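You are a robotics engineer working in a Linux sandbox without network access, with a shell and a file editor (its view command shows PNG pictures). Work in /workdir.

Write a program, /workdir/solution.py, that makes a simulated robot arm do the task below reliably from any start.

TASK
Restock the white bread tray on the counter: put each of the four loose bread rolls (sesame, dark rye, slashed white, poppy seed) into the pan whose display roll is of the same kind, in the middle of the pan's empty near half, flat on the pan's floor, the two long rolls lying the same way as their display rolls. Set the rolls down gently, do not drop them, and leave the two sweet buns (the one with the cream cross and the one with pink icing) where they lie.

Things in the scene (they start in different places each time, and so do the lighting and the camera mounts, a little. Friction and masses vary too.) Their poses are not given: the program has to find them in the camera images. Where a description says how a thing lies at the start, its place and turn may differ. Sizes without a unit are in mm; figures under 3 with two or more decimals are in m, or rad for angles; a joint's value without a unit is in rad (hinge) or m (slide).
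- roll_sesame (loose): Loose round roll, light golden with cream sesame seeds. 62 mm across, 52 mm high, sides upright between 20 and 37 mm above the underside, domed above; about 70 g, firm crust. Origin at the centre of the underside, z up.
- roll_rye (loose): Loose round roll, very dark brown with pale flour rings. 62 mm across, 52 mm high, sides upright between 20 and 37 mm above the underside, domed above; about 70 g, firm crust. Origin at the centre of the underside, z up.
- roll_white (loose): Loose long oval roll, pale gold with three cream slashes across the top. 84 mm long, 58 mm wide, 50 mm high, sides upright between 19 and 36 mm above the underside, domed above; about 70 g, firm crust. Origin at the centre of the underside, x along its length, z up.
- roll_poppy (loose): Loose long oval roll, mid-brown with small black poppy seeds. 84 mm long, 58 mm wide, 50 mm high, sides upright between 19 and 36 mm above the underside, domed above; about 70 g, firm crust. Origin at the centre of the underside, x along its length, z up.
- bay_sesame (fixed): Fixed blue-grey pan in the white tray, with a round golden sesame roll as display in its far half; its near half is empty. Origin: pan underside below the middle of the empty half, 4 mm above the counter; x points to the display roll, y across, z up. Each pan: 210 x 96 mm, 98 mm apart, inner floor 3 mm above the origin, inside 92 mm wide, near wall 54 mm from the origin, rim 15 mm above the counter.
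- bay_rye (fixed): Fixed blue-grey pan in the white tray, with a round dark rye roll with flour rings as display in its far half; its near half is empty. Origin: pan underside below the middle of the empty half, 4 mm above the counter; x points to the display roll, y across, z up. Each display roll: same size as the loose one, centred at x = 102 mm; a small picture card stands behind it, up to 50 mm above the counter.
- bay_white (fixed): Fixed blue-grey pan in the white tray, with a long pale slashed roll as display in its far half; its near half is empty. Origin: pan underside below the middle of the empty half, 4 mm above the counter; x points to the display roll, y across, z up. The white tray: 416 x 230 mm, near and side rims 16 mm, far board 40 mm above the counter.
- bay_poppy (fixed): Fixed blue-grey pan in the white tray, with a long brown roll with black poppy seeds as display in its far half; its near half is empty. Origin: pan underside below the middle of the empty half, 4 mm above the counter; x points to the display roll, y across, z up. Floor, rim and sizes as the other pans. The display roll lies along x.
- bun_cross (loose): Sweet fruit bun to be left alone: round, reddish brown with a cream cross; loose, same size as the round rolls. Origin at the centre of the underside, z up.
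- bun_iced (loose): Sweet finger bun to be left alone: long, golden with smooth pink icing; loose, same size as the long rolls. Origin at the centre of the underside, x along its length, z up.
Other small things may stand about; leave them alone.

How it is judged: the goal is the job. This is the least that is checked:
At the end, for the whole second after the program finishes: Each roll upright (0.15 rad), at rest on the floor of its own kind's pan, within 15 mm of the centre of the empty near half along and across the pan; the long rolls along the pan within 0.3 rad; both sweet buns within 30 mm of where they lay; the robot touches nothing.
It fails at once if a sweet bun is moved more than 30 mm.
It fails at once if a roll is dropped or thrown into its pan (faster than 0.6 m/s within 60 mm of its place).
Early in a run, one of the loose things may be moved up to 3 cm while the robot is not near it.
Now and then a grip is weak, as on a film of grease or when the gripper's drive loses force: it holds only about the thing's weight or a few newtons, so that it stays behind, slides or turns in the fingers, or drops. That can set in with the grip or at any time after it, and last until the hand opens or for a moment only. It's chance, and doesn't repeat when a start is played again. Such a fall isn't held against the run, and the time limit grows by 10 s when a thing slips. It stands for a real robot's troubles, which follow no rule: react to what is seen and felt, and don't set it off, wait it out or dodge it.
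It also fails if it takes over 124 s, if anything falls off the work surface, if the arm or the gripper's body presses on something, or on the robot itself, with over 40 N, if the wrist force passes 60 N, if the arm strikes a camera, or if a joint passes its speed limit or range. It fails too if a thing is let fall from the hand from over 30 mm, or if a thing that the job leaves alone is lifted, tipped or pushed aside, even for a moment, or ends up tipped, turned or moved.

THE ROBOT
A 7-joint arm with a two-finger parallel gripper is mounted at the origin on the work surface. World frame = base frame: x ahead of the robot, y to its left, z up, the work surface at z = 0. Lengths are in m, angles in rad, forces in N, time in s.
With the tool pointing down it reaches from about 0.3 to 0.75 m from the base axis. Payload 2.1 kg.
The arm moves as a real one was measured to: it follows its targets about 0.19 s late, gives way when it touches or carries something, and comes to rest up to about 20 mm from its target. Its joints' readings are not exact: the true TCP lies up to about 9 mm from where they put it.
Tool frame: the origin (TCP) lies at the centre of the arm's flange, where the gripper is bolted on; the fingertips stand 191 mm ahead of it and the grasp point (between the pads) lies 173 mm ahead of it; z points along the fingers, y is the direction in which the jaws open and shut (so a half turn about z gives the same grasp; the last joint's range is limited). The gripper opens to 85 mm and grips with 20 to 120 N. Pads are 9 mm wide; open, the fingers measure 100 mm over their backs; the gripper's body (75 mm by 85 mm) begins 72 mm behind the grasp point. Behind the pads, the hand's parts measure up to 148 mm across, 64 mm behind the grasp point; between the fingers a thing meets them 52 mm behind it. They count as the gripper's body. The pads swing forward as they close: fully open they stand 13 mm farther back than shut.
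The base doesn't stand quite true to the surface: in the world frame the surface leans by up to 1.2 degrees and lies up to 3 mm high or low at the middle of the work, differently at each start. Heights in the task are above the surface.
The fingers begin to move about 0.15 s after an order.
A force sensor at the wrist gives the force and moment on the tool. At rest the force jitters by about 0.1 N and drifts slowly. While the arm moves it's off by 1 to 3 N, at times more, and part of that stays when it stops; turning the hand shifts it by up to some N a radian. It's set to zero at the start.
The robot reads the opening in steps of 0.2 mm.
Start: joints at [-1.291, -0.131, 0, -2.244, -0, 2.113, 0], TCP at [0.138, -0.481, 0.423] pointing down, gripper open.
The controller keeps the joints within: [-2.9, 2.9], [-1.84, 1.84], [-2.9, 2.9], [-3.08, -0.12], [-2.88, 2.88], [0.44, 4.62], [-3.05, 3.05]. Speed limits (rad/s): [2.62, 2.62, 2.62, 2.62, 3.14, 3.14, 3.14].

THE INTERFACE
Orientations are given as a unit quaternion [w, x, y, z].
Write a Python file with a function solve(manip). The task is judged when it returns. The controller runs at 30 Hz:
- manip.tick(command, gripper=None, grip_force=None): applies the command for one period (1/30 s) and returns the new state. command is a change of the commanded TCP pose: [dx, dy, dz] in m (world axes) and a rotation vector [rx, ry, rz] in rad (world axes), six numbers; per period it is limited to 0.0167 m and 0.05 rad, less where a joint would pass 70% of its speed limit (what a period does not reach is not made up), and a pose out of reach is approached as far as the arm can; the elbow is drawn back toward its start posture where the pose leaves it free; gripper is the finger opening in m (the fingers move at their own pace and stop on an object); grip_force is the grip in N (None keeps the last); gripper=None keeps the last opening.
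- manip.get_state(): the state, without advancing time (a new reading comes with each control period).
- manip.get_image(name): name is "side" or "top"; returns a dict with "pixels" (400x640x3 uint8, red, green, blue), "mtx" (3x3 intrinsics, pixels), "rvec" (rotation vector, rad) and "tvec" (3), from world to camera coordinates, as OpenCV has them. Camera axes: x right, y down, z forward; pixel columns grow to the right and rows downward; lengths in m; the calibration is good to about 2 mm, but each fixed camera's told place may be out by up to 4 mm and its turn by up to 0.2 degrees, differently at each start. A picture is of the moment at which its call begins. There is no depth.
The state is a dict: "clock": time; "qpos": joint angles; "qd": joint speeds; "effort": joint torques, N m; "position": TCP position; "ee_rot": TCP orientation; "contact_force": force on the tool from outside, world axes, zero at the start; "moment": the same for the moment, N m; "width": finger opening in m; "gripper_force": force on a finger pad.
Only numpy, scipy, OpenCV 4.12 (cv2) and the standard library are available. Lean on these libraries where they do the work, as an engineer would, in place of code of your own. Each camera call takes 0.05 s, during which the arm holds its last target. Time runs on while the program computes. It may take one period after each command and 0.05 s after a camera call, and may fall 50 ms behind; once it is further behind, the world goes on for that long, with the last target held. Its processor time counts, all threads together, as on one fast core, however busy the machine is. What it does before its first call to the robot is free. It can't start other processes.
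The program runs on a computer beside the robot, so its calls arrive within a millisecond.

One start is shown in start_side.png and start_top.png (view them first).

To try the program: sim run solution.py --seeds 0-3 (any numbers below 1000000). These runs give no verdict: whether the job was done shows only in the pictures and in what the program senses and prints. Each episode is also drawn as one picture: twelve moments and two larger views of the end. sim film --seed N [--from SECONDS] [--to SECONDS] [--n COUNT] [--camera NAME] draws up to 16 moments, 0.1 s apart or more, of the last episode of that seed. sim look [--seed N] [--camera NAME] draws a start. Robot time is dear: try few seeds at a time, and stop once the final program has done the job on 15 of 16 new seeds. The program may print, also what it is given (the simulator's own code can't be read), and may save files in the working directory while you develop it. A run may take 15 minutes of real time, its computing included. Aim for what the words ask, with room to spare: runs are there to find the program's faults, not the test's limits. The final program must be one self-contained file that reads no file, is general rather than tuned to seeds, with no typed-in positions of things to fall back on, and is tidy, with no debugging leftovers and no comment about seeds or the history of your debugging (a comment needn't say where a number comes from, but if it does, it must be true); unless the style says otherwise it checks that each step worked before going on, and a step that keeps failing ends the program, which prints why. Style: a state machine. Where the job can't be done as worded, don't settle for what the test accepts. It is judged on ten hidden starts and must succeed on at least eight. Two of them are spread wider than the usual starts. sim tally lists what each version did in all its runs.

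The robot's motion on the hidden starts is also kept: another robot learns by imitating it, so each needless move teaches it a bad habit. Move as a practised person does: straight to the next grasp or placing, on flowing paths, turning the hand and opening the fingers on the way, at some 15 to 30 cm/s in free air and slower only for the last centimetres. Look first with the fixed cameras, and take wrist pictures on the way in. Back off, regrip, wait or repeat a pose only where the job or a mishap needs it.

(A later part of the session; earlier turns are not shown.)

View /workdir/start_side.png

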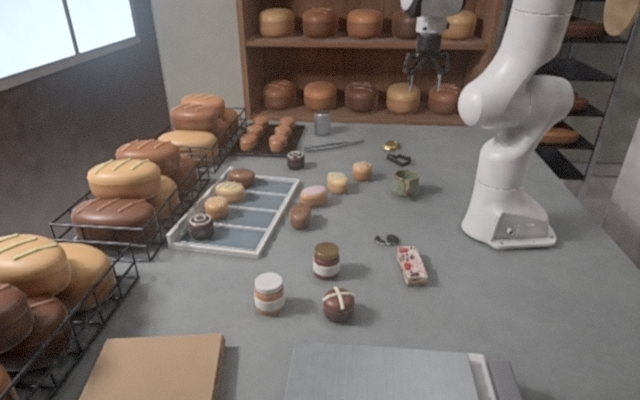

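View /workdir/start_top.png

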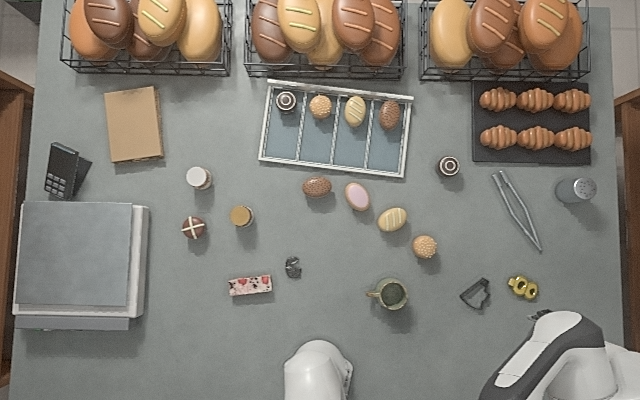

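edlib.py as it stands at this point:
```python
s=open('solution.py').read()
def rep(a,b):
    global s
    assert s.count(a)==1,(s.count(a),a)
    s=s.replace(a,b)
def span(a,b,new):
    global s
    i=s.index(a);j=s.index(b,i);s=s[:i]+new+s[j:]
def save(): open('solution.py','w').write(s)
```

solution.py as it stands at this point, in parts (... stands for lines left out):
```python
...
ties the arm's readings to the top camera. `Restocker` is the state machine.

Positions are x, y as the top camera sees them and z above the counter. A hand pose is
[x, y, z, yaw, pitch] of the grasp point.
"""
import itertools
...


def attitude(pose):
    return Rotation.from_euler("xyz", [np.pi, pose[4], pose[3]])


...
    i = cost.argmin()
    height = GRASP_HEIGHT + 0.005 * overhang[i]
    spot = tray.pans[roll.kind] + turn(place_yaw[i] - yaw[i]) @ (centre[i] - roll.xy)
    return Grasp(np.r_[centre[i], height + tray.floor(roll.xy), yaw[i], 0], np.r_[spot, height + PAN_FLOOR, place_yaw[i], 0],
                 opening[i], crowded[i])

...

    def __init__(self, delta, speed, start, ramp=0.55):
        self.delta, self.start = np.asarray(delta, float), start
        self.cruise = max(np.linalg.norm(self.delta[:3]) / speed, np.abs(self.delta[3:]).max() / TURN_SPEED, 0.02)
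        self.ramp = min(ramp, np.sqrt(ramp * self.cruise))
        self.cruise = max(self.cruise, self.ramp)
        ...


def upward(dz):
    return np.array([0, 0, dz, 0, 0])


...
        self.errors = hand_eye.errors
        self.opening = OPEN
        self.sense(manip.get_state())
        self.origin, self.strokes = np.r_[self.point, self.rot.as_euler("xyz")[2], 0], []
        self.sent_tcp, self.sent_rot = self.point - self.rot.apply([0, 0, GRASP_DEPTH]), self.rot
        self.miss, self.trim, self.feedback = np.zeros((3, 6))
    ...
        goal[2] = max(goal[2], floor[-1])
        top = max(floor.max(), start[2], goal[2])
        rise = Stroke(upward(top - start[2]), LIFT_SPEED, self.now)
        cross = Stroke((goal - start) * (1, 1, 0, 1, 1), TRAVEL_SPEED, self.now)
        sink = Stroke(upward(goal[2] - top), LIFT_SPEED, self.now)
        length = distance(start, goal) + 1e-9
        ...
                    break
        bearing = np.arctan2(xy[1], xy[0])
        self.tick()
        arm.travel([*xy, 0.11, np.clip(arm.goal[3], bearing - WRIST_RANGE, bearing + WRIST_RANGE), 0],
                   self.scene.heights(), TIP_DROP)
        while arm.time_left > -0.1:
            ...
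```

```bash
cd /workdir; cat > ed.py <<'E'
from edlib import *
import edlib
rep('[x, y, z, yaw, pitch] of the grasp point.','[x, y, z, yaw] of the grasp point, with the fingers pointing down.')
rep('Rotation.from_euler("xyz", [np.pi, pose[4], pose[3]])','Rotation.from_euler("xz", [np.pi, pose[3]])')
rep('yaw[i], 0], np.r_[spot, height + PAN_FLOOR, place_yaw[i], 0]','yaw[i]], np.r_[spot, height + PAN_FLOOR, place_yaw[i]]')
rep('np.abs(self.delta[3:]).max()','abs(self.delta[3])')
rep('[0, 0, dz, 0, 0]','[0, 0, dz, 0]');rep('as_euler("xyz")[2], 0]','as_euler("xyz")[2]]');rep('(1, 1, 0, 1, 1)','(1, 1, 0, 1)')
rep('bearing + WRIST_RANGE), 0]','bearing + WRIST_RANGE)]')
edlib.save()
E
python3 ed.py; cat -n solution.py | sed -n '1,470p'
```

```bash
cd /workdir; cat -n solution.py | sed -n '471,1000p'
```

```text
     1	"""Restock the bread tray: put each loose roll into the pan that displays its kind.
     2	
     3	The top camera finds the rolls, and the pans from their display rolls. The side camera
     4	gives the lean of the counter. The dark cap on the wrist, seen from above on the way,
     5	ties the arm's readings to the top camera. `Restocker` is the state machine.
     6	
     7	Positions are x, y as the top camera sees them and z above the counter. A hand pose is
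     8	[x, y, z, yaw] of the grasp point, with the fingers pointing down.
     9	"""
    10	import itertools
    11	from dataclasses import dataclass
    12	from enum import Enum, auto
    13	
    14	import cv2
    15	import numpy as np
    16	from scipy.optimize import linear_sum_assignment, minimize
    17	from scipy.spatial.transform import Rotation
    18	
    19	cv2.setNumThreads(1)
    20	
    21	# Breads: half length, half width, height; outline as (share of height, share of width).
    22	ROUND, LONG = (0.031, 0.031, 0.052), (0.042, 0.029, 0.050)
    23	PROFILE = [(0, .76), (.12, .9), (.38, 1), (.71, 1), (.84, .87), (.94, .58), (1, .15)]
    24	SIZES = {"sesame": ROUND, "rye": ROUND, "white": LONG, "poppy": LONG, "cross": ROUND, "iced": LONG}
    25	ROLLS = ("sesame", "rye", "white", "poppy")
    26	CRUSTS = ("sesame", "white", "poppy", "cross", "iced")
    27	# Look of a bread's top against the counter: warmth, yellowness, lightness, log grain.
    28	LOOKS = {"sesame": (0.43, 0.05, 0.12, -3.3), "rye": (0.15, -0.04, -0.26, -1.4), "white": (0.32, 0.11, 0.17, -3.1),
    29	         "poppy": (0.45, -0.06, -0.2, -2.9), "cross": (0.3, -0.05, -0.14, -1.8), "iced": (0.1, -0.16, 0.27, -5.0)}
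    30	LOOK_SPREAD = np.array([0.06, 0.025, 0.14, 0.35])
    31	MAX_DOUBT = 5.5             # misfit of look and outline beyond which a blob is not an upright bread
    32	RYE_RINGS = (0.012, 0.024)
    33	CRUST_GIVE = 0.0025         # a gripped roll reads this much narrower than it is
    34	
    35	# Tray, in the frame of a pan's empty half.
    36	PAN_PITCH, PAN_FLOOR, DISPLAY_X = 0.098, 0.007, 0.102
    37	TRAY_X, TRAY_HALF_WIDTH, TRAY_RIM, TRAY_BOARD = (-0.064, 0.166), 0.208, 0.016, 0.05
    38	NEAR_RIM_X, SIDE_RIM_Y = -0.059, 0.202
    39	TALL_THING, LOW_THING = 0.078, 0.035    # heights assumed for things that are not breads
    40	
    41	# Robot.
    42	DT, LAG, PICTURE_TIME, MOTION_BLUR = 1 / 30, 0.19, 0.05, 0.015
    43	# Link length, offset and quarter turns of twist (modified Denavit-Hartenberg).
    44	LINKS = [(0, .333, 0), (0, 0, -1), (0, .316, 1), (.0825, 0, 1), (-.0825, .384, -1), (0, 0, 1), (.088, .107, 1)]
    45	# Balls that enclose the arm from base to fingers: link, centre, radius.
    46	ARM_BALLS = [(0, (0, 0, -0.3), 0.12), (0, (0, 0, 0), 0.125), (2, (0, 0, -0.1), 0.075), (3, (0, 0, 0), 0.11),
    47	             (4, (0, 0, -0.24), 0.062), (4, (0, 0.07, -0.1), 0.05), (4, (0, 0.065, 0), 0.062),
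    48	             (5, (0, 0, 0), 0.063), (5, (0.088, 0.05, 0), 0.048), (6, (0.04, 0.04, -0.025), 0.045),
    49	             (6, (0, 0, -0.02), 0.055), (6, (0, 0, 0.1), 0.07), (6, (0, 0, 0.18), 0.045)]
    50	# The wrist cap's rim in the frame of link 6, as calibrated from pictures: centre and two half axes.
    51	CAP_CENTRE, CAP_AXES = (0.0884, 0.07, 0.0033), ((0.034, -0.0099, 0), (0, 0, 0.0332))
    52	GRASP_DEPTH, TIP_DROP, REACH, WRIST_RANGE = 0.173, 0.012, 0.77, 2.3
    53	OPEN, SHUT, GRIP_FORCE = 0.085, 0.03, 30.0
    54	# A finger's tip, middle and knuckle: half width, and how far the back stands out from the pad's face.
    55	FINGER_TIP, FINGER_MIDDLE, KNUCKLE = (0.0045, 0.0075), (0.007, 0.0125), (0.012, 0.0315)
    56	
    57	# Feed-forward: joint friction against the arm's stiffness, and leads on speed and
    58	# acceleration along the radial, tangential and vertical directions.
    59	JOINT_FRICTION = np.array([1.35, 1.4, 1.1, 1.65, 0.9, 0.7, 0.75])
    60	JOINT_STIFFNESS = np.diag([40.0, 30, 50, 25, 35, 25, 10])
    61	TOOL_STIFFNESS = np.diag([750.0, 750, 750, 15, 15, 15])
    62	SPEED_LEAD = np.array([[0.036, 0, -0.01], [0, -0.016, 0], [-0.009, 0, 0.022]])
    63	ACCELERATION_LEAD = np.diag([0, 0.0023, 0.0036])
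    64	# Feedback on the hand's position and on its rotation.
    65	GAIN_P, GAIN_I, GAIN_D, TRIM_LIMIT = np.repeat([[0.55, 0.4], [3.0, 2.5], [0.08, 0.03], [0.03, 0.08]], 3, axis=1)
    66	
    67	# The job.
    68	GRASP_HEIGHT, HEADROOM = 0.028, 0.016
    69	TRAVEL_SPEED, LIFT_SPEED, INSERT_SPEED, TOUCH_SPEED, TURN_SPEED = 0.26, 0.2, 0.09, 0.03, 1.2
    70	PLACE_TOLERANCE, ANGLE_TOLERANCE = 0.011, 0.22
    71	SURE_CAP = 0.7              # pixels of doubt about the wrist cap that call for no extra picture
    72	MAX_TRIES, TIME_LIMIT = 5, 118.0
    73	
    74	# Plan view of the counter: rows along x, columns along y.
    75	CELL, GRID_ORIGIN, GRID_SIZE = 0.0025, np.array([0.1, -0.7]), (300, 560)
    76	
    77	
    78	class JobFailed(Exception):
    79	    """The job cannot go on; the message says why."""
    80	
    81	
    82	# ---------------------------------------------------------------- geometry
    83	
    84	def turn(yaw):
    85	    c, s = np.cos(yaw), np.sin(yaw)
    86	    return np.array([[c, -s], [s, c]])
    87	
    88	
    89	def half_turn(angle):
    90	    """The angle, give or take half turns, that is nearest to zero."""
    91	    return (angle + np.pi / 2) % np.pi - np.pi / 2
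    92	
    93	
    94	def distance(a, b):
    95	    return np.linalg.norm(np.asarray(a)[..., :2] - np.asarray(b)[..., :2], axis=-1)
    96	
    97	
    98	def shorten(vector, limit):
    99	    return vector * min(1.0, limit / (np.linalg.norm(vector) + 1e-12))
   100	
   101	
   102	def circle(n):
   103	    angles = np.linspace(0, 2 * np.pi, n, endpoint=False)
   104	    return np.c_[np.cos(angles), np.sin(angles)]
   105	
   106	
   107	def disc(radius, step):
   108	    n = int(radius / step)
   109	    xy = step * np.mgrid[-n:n + 1, -n:n + 1].reshape(2, -1).T
   110	    return xy[np.hypot(*xy.T) <= radius]
   111	
   112	
   113	def at_height(xy, z):
   114	    return np.concatenate([xy, np.full((*xy.shape[:-1], 1), z)], -1)
   115	
   116	
   117	def to_cell(xy):
   118	    return ((xy - GRID_ORIGIN) / CELL)[..., ::-1]
   119	
   120	
   121	def sample(image, pixels):
   122	    uv = np.asarray(pixels, np.float32)
   123	    return cv2.remap(image, uv.reshape(-1, uv.shape[-2], 2), None, cv2.INTER_LINEAR,
   124	                     borderMode=cv2.BORDER_REPLICATE).reshape(uv.shape[:-1])
   125	
   126	
   127	def paint(grid, outline, value):
   128	    cv2.fillConvexPoly(grid, np.rint(to_cell(outline)).astype(np.int32), value)
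   129	
   130	
   131	def link_frames(joints):
   132	    frames = [np.eye(4)]
   133	    for (a, d, twist), q in zip(LINKS, joints):
   134	        c, s, flat = np.cos(q), np.sin(q), 1 - abs(twist)
   135	        frames.append(frames[-1] @ [[c, -s, 0, a], [s * flat, c * flat, -twist, -d * twist],
   136	                                    [s * twist, c * twist, flat, d * flat], [0, 0, 0, 1]])
   137	    return np.array(frames[1:])
   138	
   139	
   140	def jacobian(frames, depth):
   141	    """Velocity and spin, per joint speed, of the point `depth` ahead of the flange."""
   142	    axes, origins = frames[:, :3, 2], frames[:, :3, 3]
   143	    return np.c_[np.cross(axes, origins[-1] + depth * axes[-1] - origins), axes].T
   144	
   145	
   146	def joints_for(point, joints):
   147	    """Roughly the joints that bring the grasp point to `point` without turning the hand."""
   148	    for share in (0.3, 0.5, 1, 1):
   149	        frames = link_frames(joints)
   150	        move = point - (frames[-1] @ (0, 0, GRASP_DEPTH, 1))[:3]
   151	        joints = joints + share * np.linalg.pinv(jacobian(frames, GRASP_DEPTH)) @ np.r_[move, 0, 0, 0]
   152	    return joints
   153	
   154	
   155	def attitude(pose):
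   156	    return Rotation.from_euler("xz", [np.pi, pose[3]])
   157	
   158	
   159	RING, NORMALS = circle(48), circle(32)
   160	MESHES = {size: np.vstack([at_height(circle(32) * size[:2] * width, height * size[2]) for height, width in PROFILE])
   161	          for size in (ROUND, LONG)}
   162	CAP = np.c_[CAP_CENTRE + RING @ CAP_AXES, np.ones(len(RING))]
   163	
   164	
   165	# ---------------------------------------------------------------- seeing
   166	
   167	@dataclass
   168	class Bread:
   169	    kind: str
   170	    xy: np.ndarray
   171	    yaw: float = 0.0
   172	    doubt: float = 0.0
   173	    seen: float = 0.0
   174	
   175	    @property
   176	    def size(self):
   177	        return SIZES[self.kind]
   178	
   179	    def outline(self, margin=0.0):
   180	        return self.xy + (RING * (np.array(self.size[:2]) + margin)) @ turn(self.yaw).T
   181	
   182	
   183	def bread_mesh(size, x, y, yaw, z=0.0):
   184	    mesh = MESHES[size]
   185	    return np.c_[mesh[:, :2] @ turn(yaw).T + (x, y), mesh[:, 2] + z]
   186	
   187	
   188	class View:
   189	    """One picture, as log-colour maps relative to the counter, with its projection."""
   190	
   191	    def __init__(self, manip, name, counter):
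   192	        state = manip.get_state()
   193	        shot = manip.get_image(name)
   194	        self.time, self.joints, self.joint_speeds = state["clock"], state["qpos"], state["qd"]
   195	        rot = cv2.Rodrigues(np.asarray(shot["rvec"], float))[0]
   196	        self.eye = -rot.T @ np.ravel(shot["tvec"])
   197	        self.camera = shot["mtx"] @ np.c_[rot, np.ravel(shot["tvec"])]
   198	        self.set_counter(counter)
   199	        r, g, b = cv2.split(cv2.log(cv2.GaussianBlur(shot["pixels"].astype(np.float32), (3, 3), 0.5) + 10))
   200	        self.shape = r.shape
   201	        self.hidden = self.arm_mask(self.joints)
   202	        spots = self.project(np.mgrid[0.25:0.65:20j, -0.5:0.5:40j, 0:0:1j].reshape(3, -1).T)
   203	        spots = spots[sample(self.hidden, spots) == 0]
   204	        self.warm, self.yellow, self.light = (m - np.median(sample(m, spots))
   205	                                              for m in (r - b, 2 * g - r - b, (r + g + b) / 3))
   206	        self.crust = cv2.GaussianBlur(self.warm * cv2.exp(self.light), (0, 0), 0.8)
   207	        self.grain = np.abs(self.light - cv2.GaussianBlur(self.light, (0, 0), 1.2))
   208	
   209	    def set_counter(self, counter):
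   210	        """Take the counter to lie at z = counter . (x, y, 1)."""
   211	        self.counter = counter
   212	        self.matrix = self.camera + np.outer(self.camera[:, 2], np.insert(counter, 2, 0))
   213	
   214	    def project(self, points):
   215	        p = points @ self.matrix[:, :3].T + self.matrix[:, 3]
   216	        return p[..., :2] / p[..., 2:]
   217	
   218	    def read(self, image, xy, z):
   219	        return sample(image, self.project(at_height(xy, z)))
   220	
   221	    def plan(self, image, z):
   222	        """The image redrawn on the plan grid, for things at height z."""
   223	        grid = np.array([[0, CELL, GRID_ORIGIN[0]], [CELL, 0, GRID_ORIGIN[1]], [0, 0, z], [0, 0, 1]])
   224	        return cv2.warpPerspective(image, self.matrix @ grid, GRID_SIZE[::-1],
   225	                                   flags=cv2.INTER_LINEAR | cv2.WARP_INVERSE_MAP)
   226	
   227	    def arm_mask(self, joints):
   228	        """The pixels that the arm may cover."""
   229	        frames = link_frames(joints)
   230	        across = np.linalg.svd(self.camera[2:, :3])[2][1:]
   231	        rims = [self.project((frames[link] @ (*centre, 1))[:3] + radius * NORMALS @ across)
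   232	                for link, centre, radius in ARM_BALLS]
   233	        mask = np.zeros(self.shape, np.uint8)
   234	        for pair in zip(rims, rims[1:]):
   235	            cv2.fillConvexPoly(mask, cv2.convexHull(np.vstack(pair).astype(np.int32)), 255)
   236	        return mask
   237	
   238	    def shows(self, bread):
   239	        return not self.read(self.hidden, bread.outline(), 0.03).any()
   240	
   241	    def fit_outline(self, image, shape, guess, spans=(3.0, 2.0), contrast=0.03):
   242	        """Fit the outline of the convex points shape(x) to where the image falls off.
   243	
   244	        Returns x and the share of the outline that lies on an edge. The outline may swell
   245	        evenly, because colour bleeds past the edges of things.
   246	        """
   247	        x = np.array(guess, float)
   248	        for span in spans:
   249	            pixels = self.project(shape(x))
   250	            rim = np.argmax(pixels @ NORMALS.T, axis=0)
   251	            slope = np.stack([np.sum((self.project(shape(x + 1e-4 * d)[rim]) - pixels[rim]) * NORMALS, 1) / 1e-4
   252	                              for d in np.eye(len(x))] + [np.ones(len(rim))], 1)
   253	            steps = np.arange(-span - 1, span + 1.01, 0.25)
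   254	            cuts = sample(image, pixels[rim, None] + steps[:, None] * NORMALS[:, None])
   255	            fall = cuts[:, :-8] - cuts[:, 8:]
   256	            crest = np.maximum(fall - 0.7 * fall.max(1, keepdims=True), 0) + 1e-9
   257	            offset = crest @ steps[4:-4] / crest.sum(1)
   258	            found = fall.max(1) > contrast
   259	            miss = offset / span
   260	            for _ in range(3):
   261	                weighted = slope.T * (found / (1 + (miss / 0.7) ** 2))
   262	                step = np.linalg.solve(weighted @ slope + np.eye(len(x) + 1), weighted @ offset)
   263	                miss = offset - slope @ step
   264	            x += step[:-1]
   265	        return x, np.mean(found & (np.abs(miss) < 0.7))
   266	
   267	
   268	BLOB_WINDOW, TOP_WINDOW = disc(0.048, 0.003), disc(0.019, 0.002)
   269	
   270	
   271	def peaks(score, floor):
   272	    """The local maxima of a plan-grid score that lie within reach."""
   273	    rows, cols = np.nonzero((score >= cv2.dilate(score, np.ones((17, 17), np.uint8))) & (score > floor))
   274	    places = GRID_ORIGIN + CELL * np.c_[rows, cols]
   275	    return places[np.hypot(*places.T) < REACH]
   276	
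   277	
   278	def look_at(view, xy, z=0.0):
   279	    """The look of the top of a bread that lies at xy on a floor of height z."""
   280	    warm, yellow, light, grain = (view.read(m, xy + TOP_WINDOW, z + 0.047).mean()
   281	                                  for m in (view.warm, view.yellow, view.light, view.grain))
   282	    return np.array([warm, yellow, light, np.log(grain + 1e-6)])
   283	
   284	
   285	def unlikeness(look, *examples):
   286	    return np.linalg.norm((look - np.array(examples)) / LOOK_SPREAD, axis=1).min()
   287	
   288	
   289	def find_rye(view):
   290	    """Rye rolls, by their two flour rings."""
   291	    def rings(radius):
   292	        return sum(np.exp(-((radius - r) / 0.003) ** 2) for r in RYE_RINGS).astype(np.float32)
   293	
   294	    template = rings(CELL * np.hypot(*np.mgrid[-11:12, -11:12]))
   295	    match = cv2.matchTemplate(view.plan(view.light, 0.05), template, cv2.TM_CCOEFF_NORMED)
   296	    face, nudges = disc(0.028, 0.002), disc(0.0025, 0.0005)
   297	    pattern = rings(np.hypot(*face.T))
   298	    pattern = (pattern - pattern.mean()) / pattern.std()
   299	    for xy in peaks(np.pad(match, 11), 0.42):
   300	        light = view.read(view.light, xy + nudges[:, None] + face, 0.05)
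   301	        fit = light @ pattern / len(face) / light.std(1)
   302	        if fit.max() > 0.55 and light.std() > 0.1:
   303	            yield Bread("rye", xy + nudges[fit.argmax()], doubt=8 * (1 - fit.max()), seen=view.time)
   304	
   305	
   306	def find_crusts(view, tray):
   307	    """The other breads: warm blobs, named by their likeness to the usual or the displayed look and by their outline."""
   308	    plan = view.plan(np.clip(view.warm / 0.25, 0, 1), 0.027)
   309	    score = cv2.GaussianBlur(plan, (0, 0), 5) - cv2.blur(plan, (41, 41))
   310	    for xy in peaks(score, 0.15):
   311	        level = max(0.5 * view.read(view.crust, xy + TOP_WINDOW, 0.047).mean(), 0.06)
   312	        for _ in range(2):
   313	            blob = xy + BLOB_WINDOW[view.read(view.crust, xy + BLOB_WINDOW, 0.027) > level]
   314	            xy = blob.mean(0) if len(blob) else xy
   315	        if len(blob) < 100:
   316	            continue
   317	        long_axis = np.linalg.eigh(np.cov(blob.T))[1][:, 1]
   318	        look, readings = look_at(view, xy), []
   319	        for kind in CRUSTS:
   320	            examples = LOOKS[kind], tray.looks.get(kind, LOOKS[kind])
   321	            if unlikeness(look, *examples) < MAX_DOUBT:
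   322	                pose, fit = view.fit_outline(view.crust, lambda x: bread_mesh(SIZES[kind], *x),
   323	                                             [*xy, np.arctan2(long_axis[1], long_axis[0])])
   324	                if fit > 0.7:
   325	                    doubt = unlikeness(look_at(view, pose[:2]), *examples) + 10 * (1 - fit)
   326	                    readings.append(Bread(kind, pose[:2], pose[2], doubt, view.time))
   327	        if readings:
   328	            yield min(readings, key=lambda bread: bread.doubt)
   329	
   330	
   331	def find_breads(view, tray):
   332	    ryes = list(find_rye(view))
   333	    return ryes + [b for b in find_crusts(view, tray) if all(distance(b.xy, rye.xy) > 0.03 for rye in ryes)]
   334	
   335	
   336	def find_things(view, tray, breads):
   337	    """Plan grid of the heights of all that is neither counter, shadow nor one of the breads.
   338	
   339	    A thing whose outline allows it to be tall is taken to be a tall prism: its footprint
   340	    is what its outline covers both near its foot and near its top.
   341	    """
   342	    coarse = np.clip(128 + 100 * view.light[::4, ::4], 0, 255).astype(np.uint8)
   343	    light = view.light - (cv2.resize(cv2.medianBlur(coarse, 21), view.light.shape[::-1]) - 128.0) / 100
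   344	    mask = (view.crust > 0.17) | (np.abs(view.yellow) > 0.16) | (light > 0.12) | (light < -0.8) | (view.grain > 0.11)
   345	    mask = cv2.morphologyEx(mask.astype(np.uint8), cv2.MORPH_CLOSE, cv2.getStructuringElement(cv2.MORPH_ELLIPSE, (5, 5)))
   346	    cv2.drawContours(mask, [c for c in cv2.findContours(mask, cv2.RETR_LIST, cv2.CHAIN_APPROX_SIMPLE)[0]
   347	                            if cv2.contourArea(c) < 1000], -1, 1, cv2.FILLED)
   348	    mask *= 255
   349	    for points in [at_height(tray.outline(*TRAY_X, 0.006), TRAY_RIM),
   350	                   *(bread_mesh(b.size, *b.xy, b.yaw, tray.floor(b.xy)) for b in breads)]:
   351	        rim = cv2.convexHull(np.rint(view.project(points)).astype(np.int32))
   352	        cv2.fillConvexPoly(mask, rim, 0)
   353	        cv2.polylines(mask, [rim], True, 0, 3)
   354	    low, foot, head = ((view.plan(mask, z) > 127).astype(np.uint8) for z in (LOW_THING / 2, 0.022, TALL_THING - 0.012))
   355	    tall = cv2.morphologyEx(foot & head, cv2.MORPH_OPEN, cv2.getStructuringElement(cv2.MORPH_ELLIPSE, (11, 11)))
   356	    low[cv2.dilate(tall, cv2.getStructuringElement(cv2.MORPH_ELLIPSE, (23, 23))) > 0] = 0
   357	    return np.maximum(tall * np.float32(TALL_THING), cv2.medianBlur(low, 3) * np.float32(LOW_THING))
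   358	
   359	
   360	def measure_counter(top, side, tray):
   361	    """The counter's plane, from the heights at which both cameras agree on the breads."""
   362	    places, heights = [], []
   363	    for bread in find_crusts(top, tray):
   364	        if bread.kind in ("sesame", "white", "poppy"):
   365	            ray = (bread.xy - top.eye[:2]) / (0.027 - top.eye[2])
   366	            (_, z), fit = side.fit_outline(
   367	                side.crust, lambda x: bread_mesh(bread.size, *(bread.xy + ray * x[1] + (x[0], 0)), bread.yaw, x[1]),
   368	                [0, tray.floor(bread.xy)], spans=(6.0, 3.0, 2.0))
   369	            if fit > 0.6:
   370	                places.append(bread.xy)
   371	                heights.append(z - tray.floor(bread.xy))
   372	    if len(places) < 2:
   373	        return np.zeros(3)
   374	    # Unknowns: two slopes, the height mid-work, and the cameras' shared height error.
   375	    middle = np.mean(places, 0)
   376	    design = np.c_[np.array(places) - middle, np.ones((len(places), 2))]
   377	    miss = np.zeros(len(places))
   378	    for _ in range(4):
   379	        weighted = design.T / (0.002 ** 2 + miss ** 2)
   380	        fit = np.linalg.solve(weighted @ design + np.diag(np.array([0.012, 0.012, 0.002, 0.004]) ** -2), weighted @ heights)
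   381	        miss = heights - design @ fit
   382	    return np.r_[fit[:2], fit[2] - fit[:2] @ middle]
   383	
   384	
   385	class Tray:
   386	    """The tray's pose, and for each kind the middle of its pan's empty half and its display roll's look."""
   387	
   388	    def __init__(self, view, guess):
   389	        self.middle, self.yaw = self.fit_rims(view, guess)
   390	        along, across = turn(self.yaw).T
   391	        pans = self.middle + np.outer(PAN_PITCH * (np.arange(4) - 1.5), across)
   392	        if np.median(view.read(view.warm, pans, PAN_FLOOR)) > -0.04:
   393	            raise LookupError("the tray")
   394	        spots = pans + DISPLAY_X * along
   395	        looks = [look_at(view, xy, PAN_FLOOR) for xy in spots]
   396	        doubts = np.array([[unlikeness(look, LOOKS[kind]) for look in looks] for kind in ROLLS])
   397	        order = linear_sum_assignment(doubts ** 2)[1]
   398	        if np.median(doubts[range(4), order]) > MAX_DOUBT:
   399	            raise LookupError("the display rolls")
   400	        self.pans = {kind: pans[i] for kind, i in zip(ROLLS, order)}
   401	        self.looks = {kind: looks[i] for kind, i in zip(ROLLS, order)}
   402	        self.displays = [Bread(kind, spots[i], self.yaw) for kind, i in zip(ROLLS, order)]
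   403	
   404	    @staticmethod
   405	    def find_pans(view):
   406	        """Rough pose: a blue strip of the pans' size with nothing blue beside or before it."""
   407	        blue = cv2.resize(np.clip(-view.plan(view.warm, PAN_FLOOR), 0, 0.15), None, fx=0.25, fy=0.25,
   408	                          interpolation=cv2.INTER_AREA)
   409	        cells = 4 * CELL * np.stack(np.mgrid[-18:19, -25:26], -1)
   410	        found = []
   411	        for yaw in np.arange(-0.5, 0.51, 0.05):
   412	            x, y = np.moveaxis(cells @ turn(yaw), -1, 0)
   413	            inside = (np.abs(x) < 0.052) & (np.abs(y) < 2 * PAN_PITCH - 0.002)
   414	            around = (x > -0.08) & (x < 0.052) & (np.abs(y) < 2 * PAN_PITCH + 0.03) & ~inside
   415	            score = cv2.filter2D(blue, -1, inside / inside.sum() - around / around.sum(), borderType=cv2.BORDER_CONSTANT)
   416	            _, best, _, (col, row) = cv2.minMaxLoc(score)
   417	            found.append((best, *(GRID_ORIGIN + CELL * (4 * np.array([row, col]) + 1.5)), yaw))
   418	        return np.array(max(found)[1:])
   419	
   420	    @staticmethod
   421	    def fit_rims(view, guess):
   422	        """Exact pose: the one that lays the near rim, side rims and dividers on white lines."""
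   423	        along, across = np.linspace(-0.05, 0.05, 25), np.linspace(-0.2, 0.2, 100)
   424	        lines = [np.c_[along, np.full(25, y)] for y in (-SIDE_RIM_Y, -PAN_PITCH, 0, PAN_PITCH, SIDE_RIM_Y)]
   425	        rims = np.vstack([*lines, np.c_[np.full(100, NEAR_RIM_X), across]])
   426	        pose = guess
   427	        for blur in (3.0, 1.2):
   428	            light = cv2.GaussianBlur(view.light, (0, 0), blur)
   429	            pose = minimize(lambda x: -view.read(light, x[:2] + rims @ turn(x[2]).T, TRAY_RIM).mean(), pose,
   430	                            method="Nelder-Mead",
   431	                            options={"initial_simplex": pose + np.eye(4, 3) * (0.004, 0.004, 0.02), "xatol": 3e-4}).x
   432	        return pose[:2], pose[2]
   433	
   434	    def outline(self, near, far, margin=0.0):
   435	        x, y = (near - margin, far + margin), TRAY_HALF_WIDTH + margin
   436	        return self.middle + np.array([(x[0], -y), (x[1], -y), (x[1], y), (x[0], y)]) @ turn(self.yaw).T
   437	
   438	    def floor(self, xy):
   439	        """Height of what a roll at xy lies on."""
   440	        x, y = (xy - self.middle) @ turn(self.yaw)
   441	        return PAN_FLOOR if TRAY_X[0] < x < TRAY_X[1] and abs(y) < TRAY_HALF_WIDTH else 0.0
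   442	
   443	    def holds(self, roll):
   444	        """Whether the roll lies as it should in its own pan."""
   445	        miss = (roll.xy - self.pans[roll.kind]) @ turn(self.yaw)
   446	        straight = roll.size is ROUND or abs(half_turn(roll.yaw - self.yaw)) < ANGLE_TOLERANCE
   447	        return straight and np.abs(miss).max() < PLACE_TOLERANCE
   448	
   449	
   450	class Scene:
   451	    """What is known of the counter: the tray, the loose breads and other things."""
   452	
   453	    def __init__(self, top, side):
   454	        rough = Tray.find_pans(top)
   455	        self.counter = measure_counter(top, side, Tray(top, rough))
   456	        top.set_counter(self.counter)
   457	        self.tray = Tray(top, rough)
   458	        self.breads = {}
   459	        self.things = np.zeros(GRID_SIZE, np.float32)
   460	        self.update(top, find_breads(top, self.tray))
   461	        missing = [kind for kind in ROLLS if kind not in self.breads]
   462	        if missing:
   463	            raise LookupError("the loose " + " and ".join(missing) + " roll")
   464	
   465	    def update(self, view, breads, held=None):
   466	        """Take over what the picture shows clear of the arm."""
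   467	        def doubt(bread):
   468	            known = self.breads.get(bread.kind)
   469	            jump = distance(bread.xy, known.xy) if known else 0.0
   470	            return np.inf if jump > 0.045 and not view.shows(known) else bread.doubt + 8 * jump
```

```text
   471	
   472	        loose = [b for b in breads if b.kind != held and view.shows(b) and doubt(b) < MAX_DOUBT
   473	                 and all(distance(b.xy, display.xy) > 0.03 for display in self.tray.displays)]
   474	        for kind in {b.kind for b in loose}:
   475	            bread = min((b for b in loose if b.kind == kind), key=doubt)
   476	            bread.xy = bread.xy + (view.eye[:2] - bread.xy) * self.tray.floor(bread.xy) / view.eye[2]
   477	            self.breads[kind] = bread
   478	        things = find_things(view, self.tray, [b for b in self.breads.values() if b.kind != held])
   479	        clear = cv2.dilate(view.plan(view.hidden, 0.035), np.ones((15, 15), np.uint8)) == 0
   480	        self.things[clear] = things[clear]
   481	        self.view = view
   482	
   483	    def heights(self, without=None):
   484	        """Plan grid of the height of everything but the named roll."""
   485	        grid = self.things.copy()
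   486	        paint(grid, self.tray.outline(*TRAY_X), TRAY_RIM)
   487	        paint(grid, self.tray.outline(TRAY_X[1] - 0.015, TRAY_X[1]), TRAY_BOARD)
   488	        for bread in [*self.tray.displays, *(b for b in self.breads.values() if b.kind != without)]:
   489	            paint(grid, bread.outline(), bread.size[2] + PAN_FLOOR)
   490	        return grid
   491	
   492	
   493	@dataclass
   494	class Grasp:
   495	    """A way to take a roll and to set it down again."""
   496	    take: np.ndarray        # hand pose around the roll
   497	    place: np.ndarray       # hand pose with the roll resting in its pan
   498	    opening: float
   499	    crowding: float
   500	
   501	    @property
   502	    def drop(self):
   503	        """How far the roll's underside hangs below the grasp point."""
   504	        return self.place[2] - PAN_FLOOR
   505	
   506	
   507	def finger_gaps(obstacles, part, centres, yaws, openings):
   508	    """For each grasp, the least gap between a part of the fingers and the obstacles; negative inside them."""
   509	    low = np.clip(np.rint(to_cell(centres.mean(0))).astype(int) - 50, 0, None)
   510	    near = obstacles[low[1]:low[1] + 100, low[0]:low[0] + 100].astype(np.uint8)
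   511	    gaps = CELL * (cv2.distanceTransform(1 - near, cv2.DIST_L2, 5) - cv2.distanceTransform(near, cv2.DIST_L2, 5) - 0.5)
   512	    along, across = np.c_[np.cos(yaws), np.sin(yaws)], np.c_[-np.sin(yaws), np.cos(yaws)]
   513	    corners = [centres + x * along + side * (openings[:, None] / 2 + part[1]) * across
   514	               for x in (-part[0], part[0]) for side in (-1, 1)]
   515	    return sample(np.minimum(gaps, 1), to_cell(np.array(corners)) - low).min(0)
   516	
   517	
   518	def crowding(scene, roll, centres, yaws, openings):
   519	    """For each grasp, a cost for how near the fingers come to other things, and whether a knuckle is over one."""
   520	    heights = scene.heights(without=roll.kind)
   521	    tall = heights > TALL_THING - 0.001
   522	    gap = np.minimum(finger_gaps(heights > scene.tray.floor(roll.xy) + 0.012, FINGER_TIP, centres, yaws, openings),
   523	                     finger_gaps(tall, FINGER_MIDDLE, centres, yaws, openings))
   524	    overhang = finger_gaps(tall, KNUCKLE, centres, yaws, openings) < 0.005
   525	    return (np.maximum(0.014 - gap, 0) / 0.003) ** 2 + np.maximum(0.03 - gap, 0) / 0.03 + overhang, overhang
   526	
   527	
   528	def plan_grasp(scene, roll, hand_yaw):
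   529	    """The grasp with room for the fingers and, after that, with the least turning of the hand.
   530	
   531	    A round roll may be taken at any yaw. A long one is taken across its middle, or, where
   532	    that is crowded, a little askew or off-centre. The opening is narrowed only if need be.
   533	    """
   534	    tray, is_long = scene.tray, roll.size is LONG
   535	    if is_long:
   536	        squares, skews, shifts = half_turn(roll.yaw) + np.pi * np.arange(-1, 2), np.arange(-3, 4) * 0.1, np.arange(-2, 3) * 0.005
   537	    else:
   538	        squares, skews, shifts = hand_yaw + np.arange(-40, 41) * 0.1, [0], [0]
   539	    square, skew, shift, opening = (a.ravel() for a in np.meshgrid(squares, skews, shifts, [OPEN, 0.08, 0.075, 0.071, 0.067]))
   540	    yaw = square + skew
   541	    centre = roll.xy + shift[:, None] * np.c_[np.cos(square), np.sin(square)]
   542	    crowded, overhang = crowding(scene, roll, centre, yaw, opening)
   543	    play = opening / 2 - roll.size[1] - 0.02 * skew ** 2 - 0.5 * np.abs(skew * shift)
   544	
   545	    # Closing fingers may or may not square a roll that is askew, so the placing splits the difference.
   546	    place_yaw = tray.yaw + np.pi * np.rint((square - tray.yaw) / np.pi) + skew / 2 if is_long else yaw
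   547	    place_yaw = np.where(np.abs(place_yaw) > WRIST_RANGE, place_yaw - np.pi * np.sign(place_yaw) if is_long
   548	                         else WRIST_RANGE * np.sign(place_yaw), place_yaw)
   549	    wrist = yaw - np.arctan2(roll.xy[1], roll.xy[0])
   550	    cost = (crowded + (np.maximum(0.012 - play, 0) / 0.003) ** 2 + 100 * (play < 0.004) + 1000 * (np.abs(wrist) > WRIST_RANGE)
   551	            + 8 * np.abs(skew) + 200 * np.abs(shift)
   552	            + 0.6 * (np.abs(yaw - hand_yaw) + np.abs(place_yaw - yaw)) + 0.2 * (wrist ** 2 + (place_yaw - tray.yaw) ** 2))
   553	    i = cost.argmin()
   554	    height = GRASP_HEIGHT + 0.005 * overhang[i]
   555	    spot = tray.pans[roll.kind] + turn(place_yaw[i] - yaw[i]) @ (centre[i] - roll.xy)
   556	    return Grasp(np.r_[centre[i], height + tray.floor(roll.xy), yaw[i]], np.r_[spot, height + PAN_FLOOR, place_yaw[i]],
   557	                 opening[i], crowded[i])
   558	
   559	
   560	class HandEye:
   561	    """Kalman estimate of the joints' offsets and of the top camera's shift and turn."""
   562	
   563	    def __init__(self, eye):
   564	        self.eye = eye
   565	        self.errors = np.zeros(13)
   566	        self.doubt = np.inf     # of the cap's place at its last sighting, in pixels
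   567	        self.cov = np.diag(np.repeat([0.003, 0.0025, 0.002], [7, 3, 3]) ** 2)
   568	
   569	    def apparent(self, joints, link, points, errors):
   570	        """Where the top camera takes points on a link to be."""
   571	        p = (points @ link_frames(joints + errors[:7])[link].T)[..., :3]
   572	        return p + errors[7:10] + np.cross(errors[10:], p - self.eye)
   573	
   574	    def update(self, view):
   575	        """Correct the estimate by where the cap is in the picture."""
   576	        def cap_pixel(errors, shift=(0, 0)):
   577	            p = view.camera @ np.r_[self.apparent(view.joints, 5, CAP.mean(0), errors) + (*shift, 0), 1]
   578	            return p[:2] / p[2]
   579	
   580	        rim = self.apparent(view.joints, 5, CAP, self.errors)
   581	        rim[:, 2] -= at_height(rim[:, :2], 1.0) @ view.counter
   582	        shift, fit = view.fit_outline(-view.light, lambda x: rim + (*x, 0), [0, 0], (7.0, 3.0, 2.0), 0.15)
   583	        if fit < 0.6:
   584	            return
   585	        expected = cap_pixel(self.errors)
   586	        slope = np.stack([(cap_pixel(self.errors + 1e-5 * d) - expected) / 1e-5 for d in np.eye(13)], 1)
   587	        blur = MOTION_BLUR * slope[:, :7] @ view.joint_speeds
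   588	        noise = (0.5 / fit ** 2) ** 2 * np.eye(2) + np.outer(blur, blur)
   589	        gain = self.cov @ slope.T @ np.linalg.inv(slope @ self.cov @ slope.T + noise)
   590	        self.errors = self.errors + gain @ (cap_pixel(self.errors, shift) - expected)
   591	        self.cov = self.cov - gain @ slope @ self.cov
   592	        self.doubt = np.sqrt(np.linalg.eigvalsh(slope @ self.cov @ slope.T)[-1])
   593	
   594	
   595	# ---------------------------------------------------------------- moving
   596	
   597	class Stroke:
   598	    """A straight change of hand pose with smooth run-up and run-out. Strokes add up."""
   599	
   600	    def __init__(self, delta, speed, start, ramp=0.55):
   601	        self.delta, self.start = np.asarray(delta, float), start
   602	        self.cruise = max(np.linalg.norm(self.delta[:3]) / speed, abs(self.delta[3]) / TURN_SPEED, 0.02)
   603	        self.ramp = min(ramp, np.sqrt(ramp * self.cruise))
   604	        self.cruise = max(self.cruise, self.ramp)
   605	        self.cut, self.braking = np.inf, 1.0    # when it is broken off, and the time it then takes to stop
   606	
   607	    @property
   608	    def end(self):
   609	        return min(self.start + self.cruise + self.ramp, self.cut + self.braking)
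   610	
   611	    def at(self, time):
   612	        def run_up(t):
   613	            u = np.clip(t, 0, self.ramp)
   614	            return (u - self.ramp / np.pi * np.sin(np.pi * u / self.ramp)) / 2 + np.maximum(t - self.ramp, 0)
   615	
   616	        time = np.minimum(time, self.end)
   617	        t = time - np.maximum(time - self.cut, 0) ** 2 / (2 * self.braking) - self.start
   618	        return np.multiply.outer((run_up(t) - run_up(t - self.cruise)) / self.cruise, self.delta)
   619	
   620	
   621	def upward(dz):
   622	    return np.array([0, 0, dz, 0])
   623	
   624	
   625	class Arm:
   626	    """Makes the grasp point follow the sum of the planned strokes."""
   627	
   628	    def __init__(self, manip, hand_eye, counter):
   629	        self.manip, self.hand_eye, self.counter = manip, hand_eye, counter
   630	        self.errors = hand_eye.errors
   631	        self.opening = OPEN
   632	        self.sense(manip.get_state())
   633	        self.origin, self.strokes = np.r_[self.point, self.rot.as_euler("xyz")[2]], []
   634	        self.sent_tcp, self.sent_rot = self.point - self.rot.apply([0, 0, GRASP_DEPTH]), self.rot
   635	        self.miss, self.trim, self.feedback = np.zeros((3, 6))
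   636	
   637	    def sense(self, state):
   638	        self.now, self.joints, self.force = state["clock"], state["qpos"], state["contact_force"]
   639	        self.width, self.grip = state["width"], state["gripper_force"]
   640	        self.errors = self.errors + 0.25 * (self.hand_eye.errors - self.errors)
   641	        self.rot = Rotation.from_quat(state["ee_rot"], scalar_first=True)
   642	        self.point = self.hand_eye.apparent(self.joints, 6, np.array([0, 0, GRASP_DEPTH, 1]), self.errors)
   643	        self.point[2] -= self.counter @ (*self.point[:2], 1)
   644	
   645	    def planned(self, time):
   646	        return self.origin + sum(stroke.at(time) for stroke in self.strokes)
   647	
   648	    @property
   649	    def goal(self):
   650	        return self.planned(np.inf)
   651	
   652	    @property
   653	    def time_left(self):
   654	        return max((stroke.end for stroke in self.strokes), default=-np.inf) - self.now
   655	
   656	    def move(self, delta, speed, delay=0.0, ramp=0.55):
   657	        self.strokes.append(Stroke(delta, speed, self.now + delay, ramp))
   658	
   659	    def brake(self, duration=0.3):
   660	        """Come to a stop along the planned path."""
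   661	        for stroke in self.strokes:
   662	            if stroke.cut == np.inf:
   663	                stroke.cut, stroke.braking = self.now, duration
   664	
   665	    def stop_pressing(self):
   666	        """Break off a descent and take the target back to the height the hand is at."""
   667	        self.brake(DT)
   668	        self.move(upward(self.point[2] - self.goal[2]), LIFT_SPEED, ramp=0.1)
   669	
   670	    def feed_forward(self, time):
   671	        """How far the target has to lead for the hand to follow the plan LAG later."""
   672	        before, pose, after = (self.planned(time + dt) for dt in (-2 * DT, 0, 2 * DT))
   673	        twist = np.r_[pose[:3] - before[:3], (attitude(pose) * attitude(before).inv()).as_rotvec()] / (2 * DT)
   674	        frames = link_frames(self.joints)
   675	        flange, grasp = jacobian(frames, 0), jacobian(frames, GRASP_DEPTH)
   676	        torque = JOINT_FRICTION * np.tanh(np.linalg.pinv(grasp) @ twist / 0.02)
   677	        lead = grasp @ np.linalg.solve(JOINT_STIFFNESS + flange.T @ TOOL_STIFFNESS @ flange, torque)
   678	        radial = Rotation.from_euler("z", np.arctan2(pose[1], pose[0])).as_matrix()
   679	        speed, acceleration = (after - before)[:3] / (4 * DT), (after - 2 * pose + before)[:3] / (2 * DT) ** 2
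   680	        lead[:3] += radial @ (SPEED_LEAD @ radial.T @ speed + ACCELERATION_LEAD @ radial.T @ acceleration)
   681	        return lead
   682	
   683	    def tick(self, held=0.0):
   684	        """Send one period's target; `held` is how much longer than that it is going to stand."""
   685	        time = self.manip.get_state()["clock"] + DT + held / 2
   686	        pose, lead = self.planned(time), self.feedback + self.feed_forward(time)
   687	        rot = Rotation.from_rotvec(lead[3:]) * attitude(pose)
   688	        step = shorten(pose[:3] + lead[:3] - rot.apply([0, 0, GRASP_DEPTH]) - self.sent_tcp, 0.0166)
   689	        twist = shorten((rot * self.sent_rot.inv()).as_rotvec(), 0.0499)
   690	        self.sent_tcp, self.sent_rot = self.sent_tcp + step, Rotation.from_rotvec(twist) * self.sent_rot
   691	        before = self.now
   692	        self.sense(self.manip.tick(np.r_[step, twist], self.opening, GRIP_FORCE))
   693	
   694	        due = self.planned(self.now - LAG)
   695	        miss = np.r_[due[:3] - self.point, (attitude(due) * self.rot.inv()).as_rotvec()]
   696	        self.trim = np.clip(self.trim + GAIN_I * DT * miss, -TRIM_LIMIT, TRIM_LIMIT)
   697	        self.feedback = self.trim + GAIN_P * miss + GAIN_D * (miss - self.miss) / (self.now - before)
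   698	        self.miss = miss
   699	        while self.strokes and self.strokes[0].end < self.now - 1:
   700	            self.origin = self.origin + self.strokes.pop(0).at(np.inf)
   701	
   702	    def travel(self, goal, heights, drop):
   703	        """Plan one arc to the goal that keeps `drop` below the grasp point above all things.
   704	
   705	        The arc ends above the goal if things there stand in the way.
   706	        """
   707	        start, goal = self.goal, np.array(goal, float)
   708	        line = np.linspace(start[:2], goal[:2], 60)
   709	        floor = sample(heights, to_cell(line[:, None] + disc(0.06, 0.006))).max(1).clip(0.024) + drop + HEADROOM
   710	        goal[2] = max(goal[2], floor[-1])
   711	        top = max(floor.max(), start[2], goal[2])
   712	        rise = Stroke(upward(top - start[2]), LIFT_SPEED, self.now)
   713	        cross = Stroke((goal - start) * (1, 1, 0, 1), TRAVEL_SPEED, self.now)
   714	        sink = Stroke(upward(goal[2] - top), LIFT_SPEED, self.now)
   715	        length = distance(start, goal) + 1e-9
   716	
   717	        def clear(*strokes):
   718	            times = np.arange(self.now, max(stroke.end for stroke in strokes), DT)
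   719	            path = start + sum(stroke.at(times) for stroke in strokes)
   720	            gone = distance(path, start)
   721	            return np.all((path[:, 2] > np.interp(gone / length, np.linspace(0, 1, len(floor)), floor) - 0.002)
   722	                          | (gone < 0.002))
   723	
   724	        while cross.start < rise.end and not clear(rise, cross):
   725	            cross.start += DT
   726	        sink.start = max(cross.end - (sink.end - sink.start), self.now)
   727	        while sink.start < cross.end and not clear(rise, cross, sink):
   728	            sink.start += DT
   729	        self.strokes += [rise, cross, sink]
   730	
   731	
   732	# ---------------------------------------------------------------- the job
   733	
   734	class State(Enum):
   735	    SURVEY = auto()
   736	    CHOOSE = auto()
   737	    APPROACH = auto()
   738	    DESCEND = auto()
   739	    GRIP = auto()
   740	    REGRIP = auto()
   741	    CARRY = auto()
   742	    SET_DOWN = auto()
   743	    RELEASE = auto()
   744	    RECOVER = auto()
   745	    INSPECT = auto()
   746	    DONE = auto()
   747	
   748	
   749	class Restocker:
   750	    """The state machine. Each state is a method that checks its step and returns the next state."""
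   751	
   752	    def __init__(self, manip):
   753	        self.manip = manip
   754	        self.scene = self.hand_eye = self.arm = None
   755	        self.kind = self.grasp = None       # the roll being worked on, and how it is taken
   756	        self.held_width = None              # the opening at which it is gripped
   757	        self.tries = dict.fromkeys(ROLLS, 0)
   758	
   759	    def run(self):
   760	        state = State.SURVEY
   761	        while state is not State.DONE:
   762	            state = getattr(self, state.name.lower())()
   763	
   764	    # Helpers.
   765	
   766	    @property
   767	    def roll(self):
   768	        return self.scene.breads[self.kind]
   769	
   770	    @property
   771	    def looked(self):
   772	        return self.scene.view.time
   773	
   774	    @property
   775	    def hand_empty(self):
   776	        return self.arm.width < SHUT + 0.006
   777	
   778	    def tick(self, held=0.0):
   779	        self.arm.tick(held)
   780	        if self.arm.now > TIME_LIMIT:
   781	            raise JobFailed("out of time")
   782	
   783	    def look(self):
   784	        """Take a top picture and digest it between control periods."""
   785	        self.tick(PICTURE_TIME)
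   786	        view = View(self.manip, "top", self.scene.counter)
   787	        self.hand_eye.update(view)
   788	        self.tick()
   789	        breads = find_breads(view, self.scene.tray)
   790	        self.tick()
   791	        self.scene.update(view, breads, self.kind if self.arm.opening == SHUT else None)
   792	
   793	    def mishap(self, what, remedy=State.RECOVER):
   794	        print(f"{self.arm.now:.1f} s, {self.kind} roll: {what}")
   795	        return remedy
   796	
   797	    def dropped(self):
   798	        """Note that the roll is somewhere below the hand."""
   799	        self.scene.breads[self.kind] = Bread(self.kind, self.arm.point[:2], self.arm.goal[3], seen=-np.inf)
   800	        return self.mishap("it slipped from the fingers")
   801	
   802	    def count_try(self):
   803	        self.tries[self.kind] += 1
   804	        if self.tries[self.kind] > MAX_TRIES:
   805	            raise JobFailed(f"the {self.kind} roll is still not in its place after {MAX_TRIES} tries")
   806	
   807	    def open_to(self, opening):
   808	        """Open the fingers, using the wait for a picture, until they have let go."""
   809	        arm = self.arm
   810	        arm.opening, began = opening, arm.now
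   811	        self.look()
   812	        while arm.width < self.held_width + 0.005:
   813	            self.tick()
   814	            if arm.now > began + 2:
   815	                raise JobFailed("the fingers do not open")
   816	
   817	    def aim(self):
   818	        """Plan the grasp and the way to it; returns the roll as it was then known."""
   819	        self.grasp = plan_grasp(self.scene, self.roll, self.arm.goal[3])
   820	        self.arm.travel(self.grasp.take, self.scene.heights(), TIP_DROP)
   821	        return self.roll
   822	
   823	    def grasp_outdated(self, aimed_at):
   824	        """Whether the roll, or something beside it, has been moved since the grasp was planned."""
   825	        roll, take = self.roll, self.grasp.take
   826	        turned = roll.size is LONG and abs(half_turn(roll.yaw - aimed_at.yaw)) > 0.12
   827	        crowded = crowding(self.scene, roll, take[None, :2], take[None, 3], np.array([self.grasp.opening]))[0][0]
   828	        return turned or distance(roll.xy, aimed_at.xy) > 0.003 or crowded > 1.5 * self.grasp.crowding + 2
   829	
   830	    def look_from_aside(self, spots):
   831	        """Move to the nearest place from which the arm hides none of the spots, and look."""
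   832	        arm, view = self.arm, self.scene.view
   833	        stands = [reach * turn(bearing)[:, 0] for reach in (0.32, 0.37, 0.42) for bearing in np.arange(-1.3, 1.31, 0.13)]
   834	        for xy in sorted(stands, key=lambda xy: distance(xy, arm.goal)):
   835	            if distance(spots, xy).min() > 0.07:
   836	                if not view.read(view.arm_mask(joints_for(np.r_[xy, 0.11], arm.joints)), spots, 0.03).any():
   837	                    break
   838	        bearing = np.arctan2(xy[1], xy[0])
   839	        self.tick()
   840	        arm.travel([*xy, 0.11, np.clip(arm.goal[3], bearing - WRIST_RANGE, bearing + WRIST_RANGE)],
   841	                   self.scene.heights(), TIP_DROP)
   842	        while arm.time_left > -0.1:
   843	            self.tick()
   844	        self.look()
   845	
   846	    # States.
   847	
   848	    def survey(self):
   849	        """Find the tray and the rolls while the arm is still out of the way."""
   850	        for _ in range(MAX_TRIES):
   851	            side, top = (View(self.manip, name, np.zeros(3)) for name in ("side", "top"))
   852	            try:
   853	                self.scene = Scene(top, side)
   854	            except LookupError as error:
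   855	                missing = error
   856	                continue
   857	            self.hand_eye = HandEye(top.eye)
   858	            self.arm = Arm(self.manip, self.hand_eye, self.scene.counter)
   859	            return State.CHOOSE
   860	        raise JobFailed(f"could not find {missing}")
   861	
   862	    def choose(self):
   863	        """Pick the roll that starts the shortest round, preferring one seen lately whose pan is free."""
   864	        breads, tray = self.scene.breads, self.scene.tray
   865	        waiting = [kind for kind in ROLLS if not tray.holds(breads[kind])]
   866	        if not waiting:
   867	            return State.INSPECT
   868	
   869	        def cost(order):
   870	            starts = [self.arm.goal, *(tray.pans[kind] for kind in order)]
   871	            unseen = np.clip(self.looked - breads[order[0]].seen, 0, 3)
   872	            blocked = any(distance(breads[kind].xy, starts[1]) < 0.08 for kind in order[1:])
   873	            return sum(distance(start, breads[kind].xy) for start, kind in zip(starts, order)) + 0.1 * unseen + 10 * blocked
   874	
   875	        self.kind = min(itertools.permutations(waiting), key=cost)[0]
   876	        self.count_try()
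   877	        return State.APPROACH
   878	
   879	    def approach(self):
   880	        """Go to just above the roll, watching on the way, most closely at first, for things being moved."""
   881	        arm = self.arm
   882	        pause = 0.25 if sum(self.tries.values()) == 1 else 0.6
   883	        aimed_at = self.aim()
   884	        while arm.time_left > 0.25 or (arm.time_left > -1.5 and (distance(arm.miss, (0, 0)) > 0.004
   885	                                                                 or self.hand_eye.doubt == np.inf)):
   886	            if arm.point[2] > GRASP_HEIGHT + 0.03:
   887	                arm.opening = self.grasp.opening
   888	            if (arm.time_left > 0.35 or self.hand_eye.doubt > SURE_CAP) and arm.now - self.looked > pause:
   889	                self.look()
   890	                if self.grasp_outdated(aimed_at):
   891	                    aimed_at = self.aim()
   892	            self.tick()
   893	        if distance(arm.miss, (0, 0)) > 0.008:
   894	            return self.mishap("the hand did not get above it")
   895	        return State.DESCEND
   896	
   897	    def descend(self):
   898	        """Lower the open fingers around the roll; stop if they meet something."""
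   899	        arm = self.arm
   900	        arm.opening = self.grasp.opening
   901	        arm.move(upward(self.grasp.take[2] - arm.goal[2]), INSERT_SPEED, ramp=0.3)
   902	        forces = [arm.force[2]]
   903	        while arm.time_left > DT:
   904	            if self.hand_eye.doubt > SURE_CAP and arm.time_left > 0.5 and arm.now - self.looked > 0.3:
   905	                self.look()
   906	            self.tick()
   907	            forces.append(arm.force[2])
   908	            if forces[-1] - np.median(forces) > 6:
   909	                arm.stop_pressing()
   910	                return self.mishap("the fingers met something on the way down")
   911	        return State.GRIP
   912	
   913	    def grip(self):
   914	        """Close the fingers and check that they hold the roll across its width."""
   915	        arm = self.arm
   916	        arm.opening, began = SHUT, arm.now
   917	        self.look()
   918	        while arm.now < began + 1.5:
   919	            width = arm.width
   920	            self.tick()
   921	            if arm.width < self.grasp.opening - 0.003 and abs(arm.width - width) < 0.0005:
   922	                break
   923	        self.held_width = arm.width
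   924	        if abs(arm.width + CRUST_GIVE - 2 * self.roll.size[1]) > 0.005:
   925	            return self.mishap(f"the fingers closed to {1000 * arm.width:.0f} mm")
   926	        return State.CARRY
   927	
   928	    def carry(self):
   929	        """Take the roll to just above its pan, no higher than the things in between require."""
   930	        arm, take = self.arm, self.grasp.take
   931	        arm.travel(self.grasp.place, self.scene.heights(without=self.kind), self.grasp.drop)
   932	        firm, sagged = arm.now, False
   933	        while arm.time_left > 0.25:
   934	            self.tick()
   935	            if self.hand_empty:
   936	                return self.dropped()
   937	            if arm.grip > GRIP_FORCE / 2:
   938	                firm = arm.now
   939	            if arm.now - firm > 0.15 and np.linalg.norm(arm.point - take[:3]) < 0.008:
   940	                return self.mishap("the grip went slack", State.REGRIP)
   941	            if not sagged and arm.width < min(self.held_width, 2 * self.roll.size[1] - CRUST_GIVE) - 0.003:
   942	                # The pads are on the roll's dome, so it hangs lower than was planned for.
   943	                sagged = True
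   944	                arm.move(upward(0.012), LIFT_SPEED, ramp=0.3)
   945	            if arm.time_left > 0.5 and arm.now - self.looked > 1.0:
   946	                self.look()
   947	        return State.SET_DOWN
   948	
   949	    def regrip(self):
   950	        """Break off a lift that has barely begun, put the roll back and let go of it."""
   951	        arm = self.arm
   952	        self.count_try()
   953	        arm.brake(2 * DT)
   954	        arm.move(self.grasp.take + upward(0.002) - arm.goal, LIFT_SPEED, ramp=0.25)
   955	        while arm.time_left > -LAG / 2:
   956	            self.tick()
   957	            if self.hand_empty:
   958	                return self.dropped()
   959	        self.open_to(self.grasp.opening)
   960	        return State.GRIP
   961	
   962	    def set_down(self):
   963	        """Lower the roll, slowly at the end, until the pan is felt to carry it.
   964	
   965	        A roll that has slid down in the fingers touches early. One that slides up in a weak
   966	        grip is not felt at all, but is down once the hand is well below the planned height.
   967	        """
   968	        arm, rest = self.arm, self.grasp.place[2]
   969	        arm.move(upward(rest + 0.013 - arm.goal[2]), INSERT_SPEED, ramp=0.3)
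   970	        arm.move(upward(-0.022), TOUCH_SPEED, delay=arm.time_left - 0.2, ramp=0.2)
   971	        forces = [arm.force[2]]
   972	        while arm.time_left > -LAG:
   973	            self.tick()
   974	            forces.append(arm.force[2])
   975	            if self.hand_empty:
   976	                return self.dropped()
   977	            if min(forces[-2:]) - np.median(forces) > (2.5 if arm.point[2] < rest + 0.007 else 5):
   978	                arm.stop_pressing()
   979	                break
   980	        return State.RELEASE
   981	
   982	    def release(self):
   983	        """Open the fingers. The roll counts as placed until a picture says otherwise."""
   984	        tray = self.scene.tray
   985	        self.scene.breads[self.kind] = Bread(self.kind, tray.pans[self.kind], tray.yaw, seen=-np.inf)
   986	        # Fully open, the fingers are wider than the pan, which matters if they have sunk below its rim.
   987	        sunk = self.arm.point[2] < self.grasp.place[2] - 0.005
   988	        self.open_to(self.held_width + (0.01 if sunk else 0.019))
   989	        return State.CHOOSE
   990	
   991	    def recover(self):
   992	        """Stop, open the hand, clear the camera's sight and find the roll again."""
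   993	        arm, spot = self.arm, self.roll.xy
   994	        arm.brake()
   995	        if arm.opening == SHUT:
   996	            arm.opening = min(self.grasp.opening, 2 * self.roll.size[1] + 0.012)
   997	        while arm.time_left > 0 or arm.width < arm.opening - 0.004:
   998	            self.tick()
   999	        self.look_from_aside(spot + disc(0.07, 0.02))
  1000	        if self.roll.seen < self.looked:
```

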